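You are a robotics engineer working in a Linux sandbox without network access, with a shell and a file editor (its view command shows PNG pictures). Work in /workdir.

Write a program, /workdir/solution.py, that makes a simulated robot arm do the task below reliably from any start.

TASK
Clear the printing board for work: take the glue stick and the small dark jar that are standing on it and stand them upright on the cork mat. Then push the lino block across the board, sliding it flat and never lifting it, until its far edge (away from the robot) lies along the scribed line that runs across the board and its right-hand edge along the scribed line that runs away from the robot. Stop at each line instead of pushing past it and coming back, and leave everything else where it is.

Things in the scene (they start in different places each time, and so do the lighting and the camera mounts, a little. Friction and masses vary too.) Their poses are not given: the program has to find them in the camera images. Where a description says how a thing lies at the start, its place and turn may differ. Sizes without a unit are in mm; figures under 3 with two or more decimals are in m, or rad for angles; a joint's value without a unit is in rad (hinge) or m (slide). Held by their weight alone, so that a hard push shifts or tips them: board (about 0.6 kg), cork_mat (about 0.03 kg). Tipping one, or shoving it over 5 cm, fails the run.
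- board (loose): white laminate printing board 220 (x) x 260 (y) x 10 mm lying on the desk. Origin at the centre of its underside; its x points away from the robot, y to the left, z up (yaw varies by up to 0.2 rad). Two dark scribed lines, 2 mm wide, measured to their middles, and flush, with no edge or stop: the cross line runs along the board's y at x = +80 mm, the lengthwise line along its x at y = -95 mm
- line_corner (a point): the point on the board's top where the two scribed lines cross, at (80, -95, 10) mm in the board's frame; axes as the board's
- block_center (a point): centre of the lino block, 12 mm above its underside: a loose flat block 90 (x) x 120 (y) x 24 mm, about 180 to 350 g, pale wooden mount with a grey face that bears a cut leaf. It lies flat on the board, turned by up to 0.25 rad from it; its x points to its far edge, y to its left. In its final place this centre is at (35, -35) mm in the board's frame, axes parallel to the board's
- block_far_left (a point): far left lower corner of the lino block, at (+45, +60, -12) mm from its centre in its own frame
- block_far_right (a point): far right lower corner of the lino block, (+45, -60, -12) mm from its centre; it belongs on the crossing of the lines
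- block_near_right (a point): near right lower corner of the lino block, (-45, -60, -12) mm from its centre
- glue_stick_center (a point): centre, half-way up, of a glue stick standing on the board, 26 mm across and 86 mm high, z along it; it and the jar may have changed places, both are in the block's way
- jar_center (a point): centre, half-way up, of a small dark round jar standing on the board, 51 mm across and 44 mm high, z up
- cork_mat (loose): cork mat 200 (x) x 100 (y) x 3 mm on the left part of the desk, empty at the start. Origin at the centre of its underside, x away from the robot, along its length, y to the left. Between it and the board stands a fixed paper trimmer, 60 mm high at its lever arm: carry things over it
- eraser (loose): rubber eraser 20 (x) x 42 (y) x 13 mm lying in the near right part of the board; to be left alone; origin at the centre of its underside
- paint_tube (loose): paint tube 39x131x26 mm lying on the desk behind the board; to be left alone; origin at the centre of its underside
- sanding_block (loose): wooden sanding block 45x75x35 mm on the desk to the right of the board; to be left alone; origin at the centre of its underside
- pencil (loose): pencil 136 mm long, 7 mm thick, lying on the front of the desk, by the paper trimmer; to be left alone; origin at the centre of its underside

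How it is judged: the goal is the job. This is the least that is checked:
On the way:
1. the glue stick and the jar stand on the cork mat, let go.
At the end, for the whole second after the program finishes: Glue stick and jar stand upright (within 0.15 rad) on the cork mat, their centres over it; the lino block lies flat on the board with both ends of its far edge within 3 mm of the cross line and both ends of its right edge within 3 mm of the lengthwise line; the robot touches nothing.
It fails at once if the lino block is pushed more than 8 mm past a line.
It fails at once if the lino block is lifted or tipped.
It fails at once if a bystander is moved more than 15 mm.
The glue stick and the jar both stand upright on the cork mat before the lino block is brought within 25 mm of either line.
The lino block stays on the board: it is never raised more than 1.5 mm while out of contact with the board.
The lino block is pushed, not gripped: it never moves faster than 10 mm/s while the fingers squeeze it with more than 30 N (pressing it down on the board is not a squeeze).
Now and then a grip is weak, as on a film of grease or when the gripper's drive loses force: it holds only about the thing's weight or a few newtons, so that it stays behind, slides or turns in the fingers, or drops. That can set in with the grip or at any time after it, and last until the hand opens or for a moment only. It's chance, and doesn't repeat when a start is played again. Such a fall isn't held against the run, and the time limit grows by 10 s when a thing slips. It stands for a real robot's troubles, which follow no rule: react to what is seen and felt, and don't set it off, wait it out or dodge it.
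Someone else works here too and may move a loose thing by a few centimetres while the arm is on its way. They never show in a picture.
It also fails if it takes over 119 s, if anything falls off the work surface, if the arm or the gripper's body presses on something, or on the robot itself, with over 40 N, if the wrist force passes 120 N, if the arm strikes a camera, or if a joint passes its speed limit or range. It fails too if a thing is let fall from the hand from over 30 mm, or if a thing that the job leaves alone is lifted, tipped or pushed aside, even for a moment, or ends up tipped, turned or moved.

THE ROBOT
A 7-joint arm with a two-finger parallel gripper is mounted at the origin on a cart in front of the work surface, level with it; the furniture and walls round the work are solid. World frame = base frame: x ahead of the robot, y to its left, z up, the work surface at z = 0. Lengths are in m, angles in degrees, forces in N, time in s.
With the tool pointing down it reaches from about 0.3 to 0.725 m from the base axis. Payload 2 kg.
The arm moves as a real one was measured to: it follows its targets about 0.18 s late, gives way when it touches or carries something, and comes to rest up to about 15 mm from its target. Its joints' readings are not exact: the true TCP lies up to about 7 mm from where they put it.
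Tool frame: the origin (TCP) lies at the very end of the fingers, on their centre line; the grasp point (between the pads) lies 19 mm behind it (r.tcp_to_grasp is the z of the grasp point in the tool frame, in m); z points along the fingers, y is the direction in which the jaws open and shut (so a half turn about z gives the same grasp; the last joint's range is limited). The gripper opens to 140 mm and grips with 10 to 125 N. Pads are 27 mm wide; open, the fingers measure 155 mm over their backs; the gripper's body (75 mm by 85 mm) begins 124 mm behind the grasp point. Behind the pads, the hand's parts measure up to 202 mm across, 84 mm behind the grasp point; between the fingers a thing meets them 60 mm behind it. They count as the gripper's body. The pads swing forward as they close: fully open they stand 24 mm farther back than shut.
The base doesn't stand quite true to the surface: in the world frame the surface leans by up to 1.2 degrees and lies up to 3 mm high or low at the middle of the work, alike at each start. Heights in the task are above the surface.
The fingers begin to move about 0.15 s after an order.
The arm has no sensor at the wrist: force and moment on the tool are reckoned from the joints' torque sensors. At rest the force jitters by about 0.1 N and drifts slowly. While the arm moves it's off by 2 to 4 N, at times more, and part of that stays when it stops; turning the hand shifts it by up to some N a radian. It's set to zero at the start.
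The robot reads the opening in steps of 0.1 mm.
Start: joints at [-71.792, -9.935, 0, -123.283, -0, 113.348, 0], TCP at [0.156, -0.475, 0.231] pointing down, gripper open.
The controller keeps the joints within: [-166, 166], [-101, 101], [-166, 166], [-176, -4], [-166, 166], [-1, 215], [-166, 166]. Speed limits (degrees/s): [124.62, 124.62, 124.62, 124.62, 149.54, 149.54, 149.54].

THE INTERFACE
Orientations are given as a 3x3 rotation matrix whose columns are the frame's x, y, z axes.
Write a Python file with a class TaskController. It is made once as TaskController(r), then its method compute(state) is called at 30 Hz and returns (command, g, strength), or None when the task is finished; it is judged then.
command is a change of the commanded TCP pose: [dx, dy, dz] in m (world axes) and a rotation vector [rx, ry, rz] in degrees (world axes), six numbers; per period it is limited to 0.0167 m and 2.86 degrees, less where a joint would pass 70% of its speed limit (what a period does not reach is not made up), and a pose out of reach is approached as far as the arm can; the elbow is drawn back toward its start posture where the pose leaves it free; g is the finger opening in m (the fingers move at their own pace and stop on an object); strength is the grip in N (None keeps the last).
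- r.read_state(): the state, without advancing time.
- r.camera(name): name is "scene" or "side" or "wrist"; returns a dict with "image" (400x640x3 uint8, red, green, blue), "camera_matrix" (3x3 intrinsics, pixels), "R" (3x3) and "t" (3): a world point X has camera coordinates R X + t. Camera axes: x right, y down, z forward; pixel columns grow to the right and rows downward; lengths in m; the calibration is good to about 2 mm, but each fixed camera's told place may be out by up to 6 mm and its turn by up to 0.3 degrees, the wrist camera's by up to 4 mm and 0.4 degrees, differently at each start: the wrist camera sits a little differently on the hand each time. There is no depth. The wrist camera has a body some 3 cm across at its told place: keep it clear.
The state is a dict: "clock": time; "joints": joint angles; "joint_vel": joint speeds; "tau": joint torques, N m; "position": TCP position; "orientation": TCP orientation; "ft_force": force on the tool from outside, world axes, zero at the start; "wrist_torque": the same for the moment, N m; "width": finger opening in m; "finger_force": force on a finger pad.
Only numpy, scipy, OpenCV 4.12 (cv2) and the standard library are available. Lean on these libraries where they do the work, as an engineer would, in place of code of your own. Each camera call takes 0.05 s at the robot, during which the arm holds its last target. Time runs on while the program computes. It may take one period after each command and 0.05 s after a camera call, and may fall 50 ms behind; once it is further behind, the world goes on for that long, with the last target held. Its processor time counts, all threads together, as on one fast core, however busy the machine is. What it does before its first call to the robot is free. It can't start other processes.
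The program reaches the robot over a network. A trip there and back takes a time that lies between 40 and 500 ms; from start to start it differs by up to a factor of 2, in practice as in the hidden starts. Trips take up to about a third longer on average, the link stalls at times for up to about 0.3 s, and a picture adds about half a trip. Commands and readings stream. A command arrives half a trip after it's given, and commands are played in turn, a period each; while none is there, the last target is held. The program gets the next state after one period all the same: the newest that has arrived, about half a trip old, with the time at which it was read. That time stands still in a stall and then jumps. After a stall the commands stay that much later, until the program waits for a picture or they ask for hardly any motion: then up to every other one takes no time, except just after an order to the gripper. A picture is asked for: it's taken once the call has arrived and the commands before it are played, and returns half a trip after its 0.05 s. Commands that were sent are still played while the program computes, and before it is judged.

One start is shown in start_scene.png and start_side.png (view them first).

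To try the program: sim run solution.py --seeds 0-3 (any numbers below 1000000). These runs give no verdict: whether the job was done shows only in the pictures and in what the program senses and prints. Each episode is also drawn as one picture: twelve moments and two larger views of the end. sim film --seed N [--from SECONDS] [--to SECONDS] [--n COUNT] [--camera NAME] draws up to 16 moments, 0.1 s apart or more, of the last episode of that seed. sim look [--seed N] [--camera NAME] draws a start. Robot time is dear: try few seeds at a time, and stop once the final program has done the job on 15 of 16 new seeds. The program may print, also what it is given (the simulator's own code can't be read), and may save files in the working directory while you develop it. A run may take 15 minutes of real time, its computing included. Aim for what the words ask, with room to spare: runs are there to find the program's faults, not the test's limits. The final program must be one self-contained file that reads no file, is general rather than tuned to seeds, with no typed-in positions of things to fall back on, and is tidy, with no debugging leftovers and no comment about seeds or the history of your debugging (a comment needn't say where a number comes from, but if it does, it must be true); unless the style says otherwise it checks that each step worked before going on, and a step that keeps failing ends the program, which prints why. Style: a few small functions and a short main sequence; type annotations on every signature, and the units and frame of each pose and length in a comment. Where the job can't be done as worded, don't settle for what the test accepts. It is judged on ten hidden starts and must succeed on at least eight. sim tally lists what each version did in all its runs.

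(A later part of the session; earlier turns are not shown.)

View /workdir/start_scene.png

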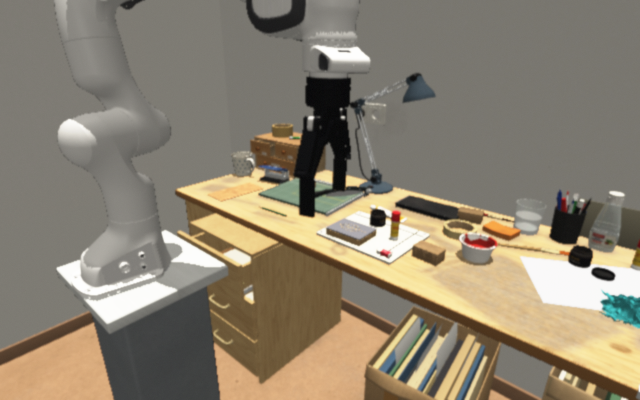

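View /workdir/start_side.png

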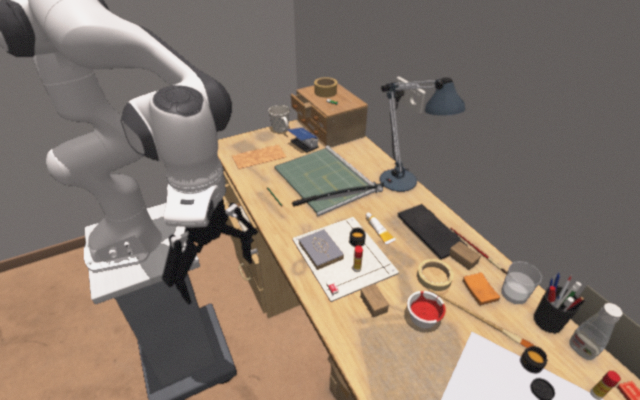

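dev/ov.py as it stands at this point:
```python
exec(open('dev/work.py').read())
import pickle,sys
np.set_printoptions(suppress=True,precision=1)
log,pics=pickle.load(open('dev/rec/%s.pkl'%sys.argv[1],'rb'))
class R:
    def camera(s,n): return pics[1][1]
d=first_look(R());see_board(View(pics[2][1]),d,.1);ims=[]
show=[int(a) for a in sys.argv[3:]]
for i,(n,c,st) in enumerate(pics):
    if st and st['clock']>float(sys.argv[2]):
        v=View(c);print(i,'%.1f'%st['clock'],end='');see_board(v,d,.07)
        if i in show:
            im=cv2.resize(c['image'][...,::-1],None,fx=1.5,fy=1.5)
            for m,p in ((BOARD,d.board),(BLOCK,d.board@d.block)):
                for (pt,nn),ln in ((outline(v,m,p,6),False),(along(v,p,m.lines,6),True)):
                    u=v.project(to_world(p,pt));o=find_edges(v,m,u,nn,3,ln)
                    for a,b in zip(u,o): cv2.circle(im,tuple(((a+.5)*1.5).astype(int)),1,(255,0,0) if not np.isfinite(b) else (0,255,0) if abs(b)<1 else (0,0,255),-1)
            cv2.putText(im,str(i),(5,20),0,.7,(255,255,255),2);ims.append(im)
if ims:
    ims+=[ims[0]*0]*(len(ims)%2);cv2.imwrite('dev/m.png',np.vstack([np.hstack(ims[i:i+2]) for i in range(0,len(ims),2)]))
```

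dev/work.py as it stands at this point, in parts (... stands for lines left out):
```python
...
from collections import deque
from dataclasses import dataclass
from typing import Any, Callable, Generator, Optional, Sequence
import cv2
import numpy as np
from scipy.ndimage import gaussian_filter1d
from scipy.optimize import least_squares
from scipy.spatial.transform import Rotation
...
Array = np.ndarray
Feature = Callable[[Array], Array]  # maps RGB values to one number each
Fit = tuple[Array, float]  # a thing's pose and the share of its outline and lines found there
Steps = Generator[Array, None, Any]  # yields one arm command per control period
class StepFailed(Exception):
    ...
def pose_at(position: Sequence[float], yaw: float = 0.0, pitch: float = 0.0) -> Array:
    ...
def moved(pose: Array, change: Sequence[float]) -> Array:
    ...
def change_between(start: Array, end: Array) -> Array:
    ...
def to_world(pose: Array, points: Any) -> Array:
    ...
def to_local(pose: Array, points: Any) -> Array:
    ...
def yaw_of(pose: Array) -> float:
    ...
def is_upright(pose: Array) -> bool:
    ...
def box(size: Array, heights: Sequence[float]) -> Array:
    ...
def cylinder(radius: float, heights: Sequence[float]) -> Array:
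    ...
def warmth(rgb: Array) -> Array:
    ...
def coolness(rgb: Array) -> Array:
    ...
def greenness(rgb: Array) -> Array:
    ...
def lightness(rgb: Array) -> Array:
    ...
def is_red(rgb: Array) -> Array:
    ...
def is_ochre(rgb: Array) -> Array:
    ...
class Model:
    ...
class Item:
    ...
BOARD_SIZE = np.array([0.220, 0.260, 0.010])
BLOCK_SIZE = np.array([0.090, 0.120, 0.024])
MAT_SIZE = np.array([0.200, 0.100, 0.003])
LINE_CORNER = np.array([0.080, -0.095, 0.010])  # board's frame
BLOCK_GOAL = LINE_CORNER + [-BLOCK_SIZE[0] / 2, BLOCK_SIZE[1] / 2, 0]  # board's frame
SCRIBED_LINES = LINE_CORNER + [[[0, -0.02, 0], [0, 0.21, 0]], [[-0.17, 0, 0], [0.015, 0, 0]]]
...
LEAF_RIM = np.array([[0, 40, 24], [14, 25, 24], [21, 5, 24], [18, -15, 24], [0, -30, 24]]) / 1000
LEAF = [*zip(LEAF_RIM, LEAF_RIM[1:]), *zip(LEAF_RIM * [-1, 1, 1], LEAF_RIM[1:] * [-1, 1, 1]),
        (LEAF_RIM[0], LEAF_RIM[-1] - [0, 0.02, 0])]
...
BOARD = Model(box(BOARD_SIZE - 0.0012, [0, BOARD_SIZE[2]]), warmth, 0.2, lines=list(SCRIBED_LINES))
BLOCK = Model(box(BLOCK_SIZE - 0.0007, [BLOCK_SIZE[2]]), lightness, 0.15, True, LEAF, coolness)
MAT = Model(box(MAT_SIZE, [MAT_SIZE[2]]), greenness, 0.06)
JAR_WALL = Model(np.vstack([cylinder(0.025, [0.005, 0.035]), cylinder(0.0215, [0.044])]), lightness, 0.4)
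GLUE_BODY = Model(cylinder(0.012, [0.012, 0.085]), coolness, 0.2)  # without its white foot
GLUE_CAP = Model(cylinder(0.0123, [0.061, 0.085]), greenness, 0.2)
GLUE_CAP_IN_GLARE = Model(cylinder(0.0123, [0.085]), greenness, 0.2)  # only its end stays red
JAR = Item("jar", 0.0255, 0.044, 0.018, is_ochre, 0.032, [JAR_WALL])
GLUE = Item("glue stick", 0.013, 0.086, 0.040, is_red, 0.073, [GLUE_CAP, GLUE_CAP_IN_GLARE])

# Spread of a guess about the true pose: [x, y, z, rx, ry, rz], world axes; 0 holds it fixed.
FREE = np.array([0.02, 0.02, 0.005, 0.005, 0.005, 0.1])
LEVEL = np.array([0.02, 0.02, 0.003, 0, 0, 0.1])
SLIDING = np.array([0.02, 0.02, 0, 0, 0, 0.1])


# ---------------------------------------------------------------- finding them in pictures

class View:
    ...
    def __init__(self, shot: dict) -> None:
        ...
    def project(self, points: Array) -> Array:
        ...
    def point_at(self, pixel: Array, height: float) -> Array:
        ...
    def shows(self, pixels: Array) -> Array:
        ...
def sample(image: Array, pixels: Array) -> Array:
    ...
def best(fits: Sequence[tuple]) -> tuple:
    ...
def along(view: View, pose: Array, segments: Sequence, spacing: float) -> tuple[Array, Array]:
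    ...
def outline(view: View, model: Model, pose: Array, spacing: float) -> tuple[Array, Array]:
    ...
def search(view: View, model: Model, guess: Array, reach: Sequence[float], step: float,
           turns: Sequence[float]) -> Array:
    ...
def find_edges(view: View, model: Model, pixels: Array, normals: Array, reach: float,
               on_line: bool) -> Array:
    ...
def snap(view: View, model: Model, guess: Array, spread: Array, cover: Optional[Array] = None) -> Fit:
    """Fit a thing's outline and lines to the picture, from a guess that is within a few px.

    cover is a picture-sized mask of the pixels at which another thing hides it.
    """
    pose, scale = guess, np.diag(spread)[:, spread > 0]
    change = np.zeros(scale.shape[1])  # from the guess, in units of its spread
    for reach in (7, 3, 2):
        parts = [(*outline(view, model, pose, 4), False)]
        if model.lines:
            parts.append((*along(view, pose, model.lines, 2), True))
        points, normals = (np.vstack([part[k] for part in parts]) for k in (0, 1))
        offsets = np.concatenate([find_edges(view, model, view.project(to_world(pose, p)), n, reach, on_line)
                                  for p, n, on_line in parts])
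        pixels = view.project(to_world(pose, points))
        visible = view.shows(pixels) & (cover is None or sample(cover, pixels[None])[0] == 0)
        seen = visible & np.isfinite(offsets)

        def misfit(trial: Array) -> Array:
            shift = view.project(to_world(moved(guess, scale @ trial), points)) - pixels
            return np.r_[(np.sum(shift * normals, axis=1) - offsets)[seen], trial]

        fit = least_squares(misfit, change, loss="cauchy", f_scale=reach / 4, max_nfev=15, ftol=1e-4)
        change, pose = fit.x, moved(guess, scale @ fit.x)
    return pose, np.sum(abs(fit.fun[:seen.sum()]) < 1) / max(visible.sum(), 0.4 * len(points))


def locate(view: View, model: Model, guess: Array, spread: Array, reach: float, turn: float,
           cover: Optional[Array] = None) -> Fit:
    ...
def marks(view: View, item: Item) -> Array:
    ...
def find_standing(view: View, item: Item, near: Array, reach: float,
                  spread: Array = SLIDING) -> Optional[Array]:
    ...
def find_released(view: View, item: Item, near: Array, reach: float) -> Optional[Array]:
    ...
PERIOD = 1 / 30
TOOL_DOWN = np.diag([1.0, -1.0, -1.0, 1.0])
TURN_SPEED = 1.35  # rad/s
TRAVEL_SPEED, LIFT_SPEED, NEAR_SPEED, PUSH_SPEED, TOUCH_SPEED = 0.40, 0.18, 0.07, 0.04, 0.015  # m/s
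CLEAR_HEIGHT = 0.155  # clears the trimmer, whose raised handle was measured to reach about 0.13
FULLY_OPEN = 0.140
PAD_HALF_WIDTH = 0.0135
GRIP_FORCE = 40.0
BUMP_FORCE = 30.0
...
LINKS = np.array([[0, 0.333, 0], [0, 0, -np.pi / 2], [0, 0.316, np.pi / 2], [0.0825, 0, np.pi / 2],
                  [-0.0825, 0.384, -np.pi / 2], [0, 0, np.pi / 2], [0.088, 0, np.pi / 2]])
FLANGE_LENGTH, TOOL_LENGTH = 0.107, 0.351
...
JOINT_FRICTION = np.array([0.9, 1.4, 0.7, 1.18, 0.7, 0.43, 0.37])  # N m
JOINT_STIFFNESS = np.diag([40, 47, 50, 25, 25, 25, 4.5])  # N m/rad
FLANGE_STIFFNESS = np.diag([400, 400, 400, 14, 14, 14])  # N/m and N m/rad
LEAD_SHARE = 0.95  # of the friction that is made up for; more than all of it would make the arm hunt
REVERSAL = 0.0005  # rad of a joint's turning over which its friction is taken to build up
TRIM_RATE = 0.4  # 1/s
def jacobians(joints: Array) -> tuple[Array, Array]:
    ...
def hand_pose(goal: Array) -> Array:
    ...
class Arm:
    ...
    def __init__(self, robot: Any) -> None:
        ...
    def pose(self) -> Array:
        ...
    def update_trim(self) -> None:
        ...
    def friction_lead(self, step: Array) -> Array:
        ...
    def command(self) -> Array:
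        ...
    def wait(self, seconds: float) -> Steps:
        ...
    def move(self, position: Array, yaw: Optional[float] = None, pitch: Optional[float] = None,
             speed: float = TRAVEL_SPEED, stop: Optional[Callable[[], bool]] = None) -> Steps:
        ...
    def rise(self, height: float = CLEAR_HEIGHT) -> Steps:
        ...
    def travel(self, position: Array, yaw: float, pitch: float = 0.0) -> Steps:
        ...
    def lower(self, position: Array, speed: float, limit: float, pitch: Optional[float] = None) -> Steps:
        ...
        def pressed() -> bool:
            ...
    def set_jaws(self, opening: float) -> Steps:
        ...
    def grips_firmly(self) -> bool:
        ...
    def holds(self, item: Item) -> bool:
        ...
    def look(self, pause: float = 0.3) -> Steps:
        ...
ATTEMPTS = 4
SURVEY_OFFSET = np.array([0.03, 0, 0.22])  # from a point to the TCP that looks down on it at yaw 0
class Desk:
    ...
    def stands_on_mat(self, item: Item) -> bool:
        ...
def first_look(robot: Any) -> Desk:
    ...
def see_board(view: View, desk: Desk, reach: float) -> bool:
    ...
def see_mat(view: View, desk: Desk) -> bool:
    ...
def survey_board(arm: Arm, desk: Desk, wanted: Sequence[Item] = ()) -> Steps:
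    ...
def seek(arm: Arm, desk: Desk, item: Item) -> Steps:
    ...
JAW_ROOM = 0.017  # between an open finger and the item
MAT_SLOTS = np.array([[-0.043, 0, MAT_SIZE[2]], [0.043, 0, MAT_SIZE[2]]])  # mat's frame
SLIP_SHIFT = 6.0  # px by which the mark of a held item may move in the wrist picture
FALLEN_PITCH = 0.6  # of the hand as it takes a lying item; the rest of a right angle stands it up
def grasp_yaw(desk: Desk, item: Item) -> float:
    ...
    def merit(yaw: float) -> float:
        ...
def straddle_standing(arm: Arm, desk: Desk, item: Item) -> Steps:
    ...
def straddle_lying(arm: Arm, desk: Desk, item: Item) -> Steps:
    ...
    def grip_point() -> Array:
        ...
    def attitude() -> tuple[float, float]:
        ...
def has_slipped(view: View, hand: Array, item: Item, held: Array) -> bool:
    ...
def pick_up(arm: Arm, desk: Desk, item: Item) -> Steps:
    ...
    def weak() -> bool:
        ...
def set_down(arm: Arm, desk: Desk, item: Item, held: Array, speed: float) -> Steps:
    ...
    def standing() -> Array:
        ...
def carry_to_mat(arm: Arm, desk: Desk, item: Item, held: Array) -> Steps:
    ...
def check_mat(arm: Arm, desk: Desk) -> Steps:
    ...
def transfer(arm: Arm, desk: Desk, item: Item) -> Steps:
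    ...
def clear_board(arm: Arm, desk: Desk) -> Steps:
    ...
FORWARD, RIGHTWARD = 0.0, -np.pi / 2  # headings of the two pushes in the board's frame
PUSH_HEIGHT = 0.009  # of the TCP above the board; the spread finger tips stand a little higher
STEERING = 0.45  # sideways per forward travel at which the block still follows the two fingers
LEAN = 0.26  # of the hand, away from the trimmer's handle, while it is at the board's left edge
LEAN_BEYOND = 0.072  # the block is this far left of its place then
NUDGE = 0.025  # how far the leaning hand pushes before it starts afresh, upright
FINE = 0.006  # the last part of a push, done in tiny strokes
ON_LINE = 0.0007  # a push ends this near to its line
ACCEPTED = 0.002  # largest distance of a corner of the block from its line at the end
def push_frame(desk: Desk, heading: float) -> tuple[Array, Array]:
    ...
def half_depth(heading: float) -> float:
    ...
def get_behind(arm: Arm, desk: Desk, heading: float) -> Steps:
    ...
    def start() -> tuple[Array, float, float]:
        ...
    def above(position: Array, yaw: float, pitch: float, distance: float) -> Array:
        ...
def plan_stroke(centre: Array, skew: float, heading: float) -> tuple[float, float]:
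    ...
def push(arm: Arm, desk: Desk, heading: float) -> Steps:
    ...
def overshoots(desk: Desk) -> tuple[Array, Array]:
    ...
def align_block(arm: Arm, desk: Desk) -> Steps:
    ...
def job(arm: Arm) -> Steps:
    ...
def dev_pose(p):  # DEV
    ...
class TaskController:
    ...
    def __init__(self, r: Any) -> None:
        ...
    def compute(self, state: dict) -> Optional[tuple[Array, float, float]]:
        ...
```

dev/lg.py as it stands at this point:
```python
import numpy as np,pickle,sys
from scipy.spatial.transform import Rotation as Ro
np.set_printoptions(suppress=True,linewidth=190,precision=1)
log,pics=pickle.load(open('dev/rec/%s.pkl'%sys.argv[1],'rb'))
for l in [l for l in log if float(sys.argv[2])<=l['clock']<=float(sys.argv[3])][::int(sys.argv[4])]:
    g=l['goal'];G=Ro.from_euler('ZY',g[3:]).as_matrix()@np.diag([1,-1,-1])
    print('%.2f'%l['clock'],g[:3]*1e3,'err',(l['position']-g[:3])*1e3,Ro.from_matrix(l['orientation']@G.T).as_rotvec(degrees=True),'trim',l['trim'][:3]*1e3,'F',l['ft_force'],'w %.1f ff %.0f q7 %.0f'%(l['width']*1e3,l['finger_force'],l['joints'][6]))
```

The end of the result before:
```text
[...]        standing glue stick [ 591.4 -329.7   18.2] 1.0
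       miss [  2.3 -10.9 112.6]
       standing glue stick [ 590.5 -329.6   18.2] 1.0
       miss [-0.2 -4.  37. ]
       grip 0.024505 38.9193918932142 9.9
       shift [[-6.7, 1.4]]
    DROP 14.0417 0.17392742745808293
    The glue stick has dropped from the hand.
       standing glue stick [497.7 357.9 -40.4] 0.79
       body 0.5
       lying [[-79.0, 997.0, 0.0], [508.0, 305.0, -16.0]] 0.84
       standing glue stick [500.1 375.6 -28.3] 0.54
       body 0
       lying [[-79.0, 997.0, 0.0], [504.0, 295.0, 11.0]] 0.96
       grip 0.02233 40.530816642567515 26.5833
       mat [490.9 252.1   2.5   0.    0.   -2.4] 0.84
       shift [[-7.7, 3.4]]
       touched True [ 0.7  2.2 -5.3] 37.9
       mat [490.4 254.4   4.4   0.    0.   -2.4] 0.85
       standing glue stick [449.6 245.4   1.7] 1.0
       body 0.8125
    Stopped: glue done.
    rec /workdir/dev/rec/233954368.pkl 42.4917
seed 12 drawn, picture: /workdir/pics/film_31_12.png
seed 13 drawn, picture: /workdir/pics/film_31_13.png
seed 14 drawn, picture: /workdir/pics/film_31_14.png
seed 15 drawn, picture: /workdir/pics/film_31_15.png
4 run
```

```bash
cd /workdir; python3 - <<'E'
s=open('dev/work.py').read()
def rep(a,b):
    global s
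    assert s.count(a)==1,(s.count(a),a)
    s=s.replace(a,b)
rep('''fit = least_squares(misfit, change, loss="cauchy", f_scale=reach / 4, max_nfev=15, ftol=1e-4)''','''fit = least_squares(misfit, change, bounds=(-4, 4), loss="cauchy", f_scale=reach / 4,
                            max_nfev=15, ftol=1e-4)''')
rep("FREE = np.array([0.02, 0.02, 0.005, 0.005, 0.005, 0.1])","FREE = np.array([0.02, 0.02, 0.005, 0.01, 0.01, 0.1])")
open('dev/work.py','w').write(s)
E
cat > dev/c.py <<'E'
exec(open('dev/work.py').read())
import pickle
ims=[]
for f,near in (('233954318',(.51,-.28)),('233953504',(.5,.2)),('233949459',(.5,.25)),('233954368',(.5,.3))):
    log,pics=pickle.load(open('dev/rec/%s.pkl'%f,'rb'))
    for i in (7,8):
        if i<len(pics):
            print(f,i);find_released(View(pics[i][1]),GLUE,np.r_[near,.006],.25);ims.append(pics[i][1]['image'][...,::-1])
cv2.imwrite('dev/m.png',np.vstack([np.hstack(ims[:3]),np.hstack(ims[3:6])]))
E
python3 dev/c.py; python3 dev/ov.py 226627424 43 | tail -20; python3 dev/lg.py 233953504 22 28 4 | cut -c1-55,100-
```

View /workdir/dev/m.png

View /workdir/pics/film_31_13.png

```text
233954318 7
   standing glue stick [ 674.1 -220.4    5.5] 0.67
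   body 0.3611111111111111
   lying [[756.0, -654.0, 0.0], [663.0, -159.0, 7.0]] 0.98
233953504 7
   standing glue stick [386.7 223.    5.5] 0.46
   body 0
   lying [[-762.0, 648.0, 0.0], [427.0, 197.0, 18.0]] 0.76
233953504 8
   standing glue stick [366.7 264.2   5.1] 0.58
   body 0.3
   lying [[-760.0, 649.0, 0.0], [430.0, 204.0, 10.0]] 0.94
233949459 7
   standing glue stick [479.4 294.7   5.4] 0.54
   body 0
   lying [[-301.0, 954.0, 0.0], [504.0, 244.0, 7.0]] 0.98
233949459 8
   standing glue stick [481.8 322.6   5.5] 0.46
   body 0
   lying [[-304.0, 953.0, 0.0], [505.0, 240.0, 10.0]] 0.93
233954368 7
   standing glue stick [494.5 339.3   5.9] 0.83
   body 0.23529411764705882
   lying [[-86.0, 996.0, 0.0], [506.0, 291.0, 19.0]] 0.76
233954368 8
   standing glue stick [499.5 379.1  -6. ] 0.42
   body 0
   lying [[-79.0, 997.0, 0.0], [504.0, 295.0, 11.0]] 0.96
   board [ 551.7 -343.     4.1   -0.2   -1.4   -3.9] 0.96 block [-59.   61.9  -7.7] 0.87
13 46.3   board [ 559.2 -341.9    4.9   -0.    -1.3   -4. ] 0.9 block [-59.   62.4  -7.7] 0.82
14 49.9   board [ 558.6 -343.5    4.8    0.4   -1.1   -4.2] 0.66 block [-59.8  62.7  -7.4] 0.76
15 52.3   board [ 558.7 -344.1    4.6    0.3   -1.    -4.2] 0.91 block [-43.8  62.5  -0.1] 0.71
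16 55.4   board [ 557.6 -345.1    3.5   -0.3   -1.4   -3.9] 0.92 block [19.2 37.4 -0.1] 0.79
17 57.3   board [ 557.6 -345.4    3.5   -0.2   -1.4   -3.9] 0.89 block [31.8 32.8  0. ] 0.89
18 58.9   board [ 557.5 -345.4    3.4   -0.3   -1.4   -3.9] 0.89 block [34.8 31.8 -0. ] 0.79
19 61.2   board [ 557.9 -345.     3.7   -0.3   -1.3   -4. ] 0.91 block [34.8 31.6  0.2] 0.86
20 67.0   board [ 556.1 -347.1    3.3   -0.3   -1.4   -3.9] 0.96 block [35.1 31.   0.1] 0.83
21 70.6   board [ 554.7 -347.4    3.    -0.4   -1.6   -3.9] 0.7 block [35.4 31.5  0. ] 0.72
22 73.5   board [ 553.6 -347.7    3.1   -0.5   -1.5   -3.9] 0.72 block [ 34.9 -16.4   0.6] 0.76
23 75.4   board [ 553.2 -348.     3.2   -0.4   -1.5   -3.9] 0.76 block [ 34.9 -30.4   0.1] 0.77
24 77.0   board [ 553.1 -348.     3.2   -0.4   -1.5   -3.9] 0.76 block [ 35.4 -33.8  -0. ] 0.77
25 78.5   board [ 553.1 -348.     3.1   -0.5   -1.5   -3.9] 0.74 block [ 35.3 -34.6   0.1] 0.78
26 80.9   board [ 554.  -348.     3.3   -0.4   -1.6   -3.9] 0.8 block [ 35.3 -34.9  -0.1] 0.8
22.02 [397.5 232.3  64.2] err [ 3.3 -4.6 37.4] [-0.1  0w 60.0 ff 0 q7 121
22.15 [397.5 232.3  55. ] err [ 4.1 -3.8 43.8] [-0.   0w 60.0 ff 0 q7 122
22.27 [397.5 232.3  46. ] err [ 4.3 -3.8 46.1] [-0.   06] w 60.0 ff 0 q7 123
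22.42 [397.5 232.3  39.5] err [ 3.9 -4.1 42. ] [-0.   04] w 60.0 ff 0 q7 125
22.55 [397.5 232.3  37.8] err [ 3.4 -4.2 33.5] [-0.   0-0.3] w 60.0 ff 0 q7 127
22.68 [397.5 232.3  37.8] err [ 3.  -4.2 23.8] [-0.   0-1.9] w 60.0 ff 0 q7 128
22.81 [397.5 232.3  37.8] err [ 2.4 -4.2 15. ] [-0.   07] w 60.0 ff 0 q7 130
22.94 [397.5 232.3  37.8] err [ 1.6 -4.4  5.8] [-0.   01] w 60.0 ff 0 q7 132
23.07 [397.5 232.3  37.8] err [ 0.3 -4.7 -1.6] [ 0.   0-1.5] w 60.0 ff 0 q7 133
23.07 [397.5 232.3  37.2] err [ 0.3 -4.7 -1.1] [ 0.   0-1.5] w 60.0 ff 0 q7 133
23.35 [397.5 232.3  34.3] err [-1.2 -4.4 -3. ] [ 0.1  0-0.6] w 60.0 ff 0 q7 133
23.49 [397.5 232.3  30.4] err [-1.4 -3.8  0.8] [ 0.1  03] w 60.0 ff 0 q7 133
23.62 [397.5 232.3  26.5] err [-1.4 -3.4  4.7] [ 0.1  02] w 60.0 ff 0 q7 133
23.71 [397.5 232.3  22.5] err [-1.4 -3.3  8.7] [ 0.1  0-0.1] w 60.0 ff 0 q7 133
23.71 [397.5 232.3  18.6] err [-1.4 -3.3 12.6] [ 0.1  0-0.1] w 60.0 ff 0 q7 133
24.02 [397.5 232.3  14.6] err [-0.4 -1.7 16.6] [ 0.2  0-0.8] w 60.0 ff 0 q7 134
24.14 [397.5 232.3  10.7] err [-0.  -1.2 18.6] [ 0.3  0-2.2] w 60.0 ff 0 q7 134
24.27 [397.5 232.3   6.8] err [-0.1 -1.2 18.6] [ 0.2  0-1.5] w 60.0 ff 0 q7 135
24.42 [397.5 232.3   2.8] err [-0.3 -1.3 17.9] [ 0.2  0 0.1] w 60.0 ff 0 q7 135
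24.55 [397.5 232.3  -1.1] err [-0.3 -1.2 17.7] [ 0.2  06] w 60.0 ff 0 q7 136
24.68 [397.5 232.3  -5.1] err [-0.2 -1.1 17.8] [ 0.2  0-0.8] w 60.0 ff 0 q7 137
24.82 [397.5 232.3  -9. ] err [-0.2 -0.9 17.9] [ 0.2  0-1.5] w 60.0 ff 0 q7 137
24.93 [397.5 232.3 -12.9] err [-0.2 -0.9 18.4] [ 0.1  0-2.3] w 60.0 ff 0 q7 138
25.08 [397.5 232.3   2.4] err [ 0.  -0.6 -0.1] [ 0.1  0 8.3] w 60.0 ff 4 q7 138
25.22 [397.5 232.3   4.5] err [ 0.1 -0.5 -2.1] [ 0.  -0 9.2] w 60.0 ff 5 q7 138
25.35 [397.5 232.3   7.6] err [ 0.1 -0.5 -5.3] [-0.1 -012.3] w 60.0 ff 6 q7 139
25.48 [397.5 232.3   8.3] err [ 0.1 -0.5 -6. ] [-0.2 -015. ] w 60.0 ff 7 q7 139
25.61 [397.5 232.3   8.3] err [-0.  -0.5 -5.9] [-0.4 -012.2] w 60.0 ff 6 q7 140
25.74 [397.5 232.3   8.3] err [-1.6  0.1 -5.3] [-0.6 -01] w 60.0 ff 0 q7 139
25.88 [397.5 232.3   8.3] err [-3.1  0.7 -5.2] [-0.5 -08] w 60.0 ff 0 q7 139
26.01 [397.5 232.3   8.3] err [-3.9  1.4 -4.2] [-0.5 -0-0.2] w 60.0 ff 0 q7 138
26.13 [397.5 232.3   8.3] err [-3.8  2.  -3. ] [-0.4 -08] w 60.0 ff 0 q7 138
26.27 [397.5 232.3   8.3] err [-3.6  2.  -2.4] [-0.4 -07] w 27.3 ff 0 q7 138
26.41 [397.5 232.3   8.4] err [-3.3  1.9 -1.9] [-0.4 -03] w 22.9 ff 40 q7 138
26.55 [397.5 232.3   9.9] err [-3.2  1.4 -3.5] [-0.5 -02] w 22.9 ff 40 q7 138
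26.68 [397.5 232.3  16.2] err [-3.   0.9 -9.7] [-0.5 -04] w 22.9 ff 40 q7 138
26.82 [397.5 232.3  24.2] err [ -2.9   0.5 -17.6] [-0.6-0.1] w 22.9 ff 40 q7 137
26.95 [397.5 232.3  28. ] err [ -2.7   0.2 -21.4] [-0.6-0. ] w 22.9 ff 40 q7 137
27.08 [397.5 232.3  28.3] err [ -2.6  -0.2 -21.7] [-0.6 0.1] w 22.9 ff 40 q7 137
27.22 [397.5 232.3  28.3] err [ -2.6  -0.1 -20.9] [-0.6-0.9] w 22.9 ff 40 q7 137
27.36 [397.5 232.3  28.3] err [ -2.1   1.8 -16.7] [-0.3-1. ] w 22.9 ff 40 q7 136
```

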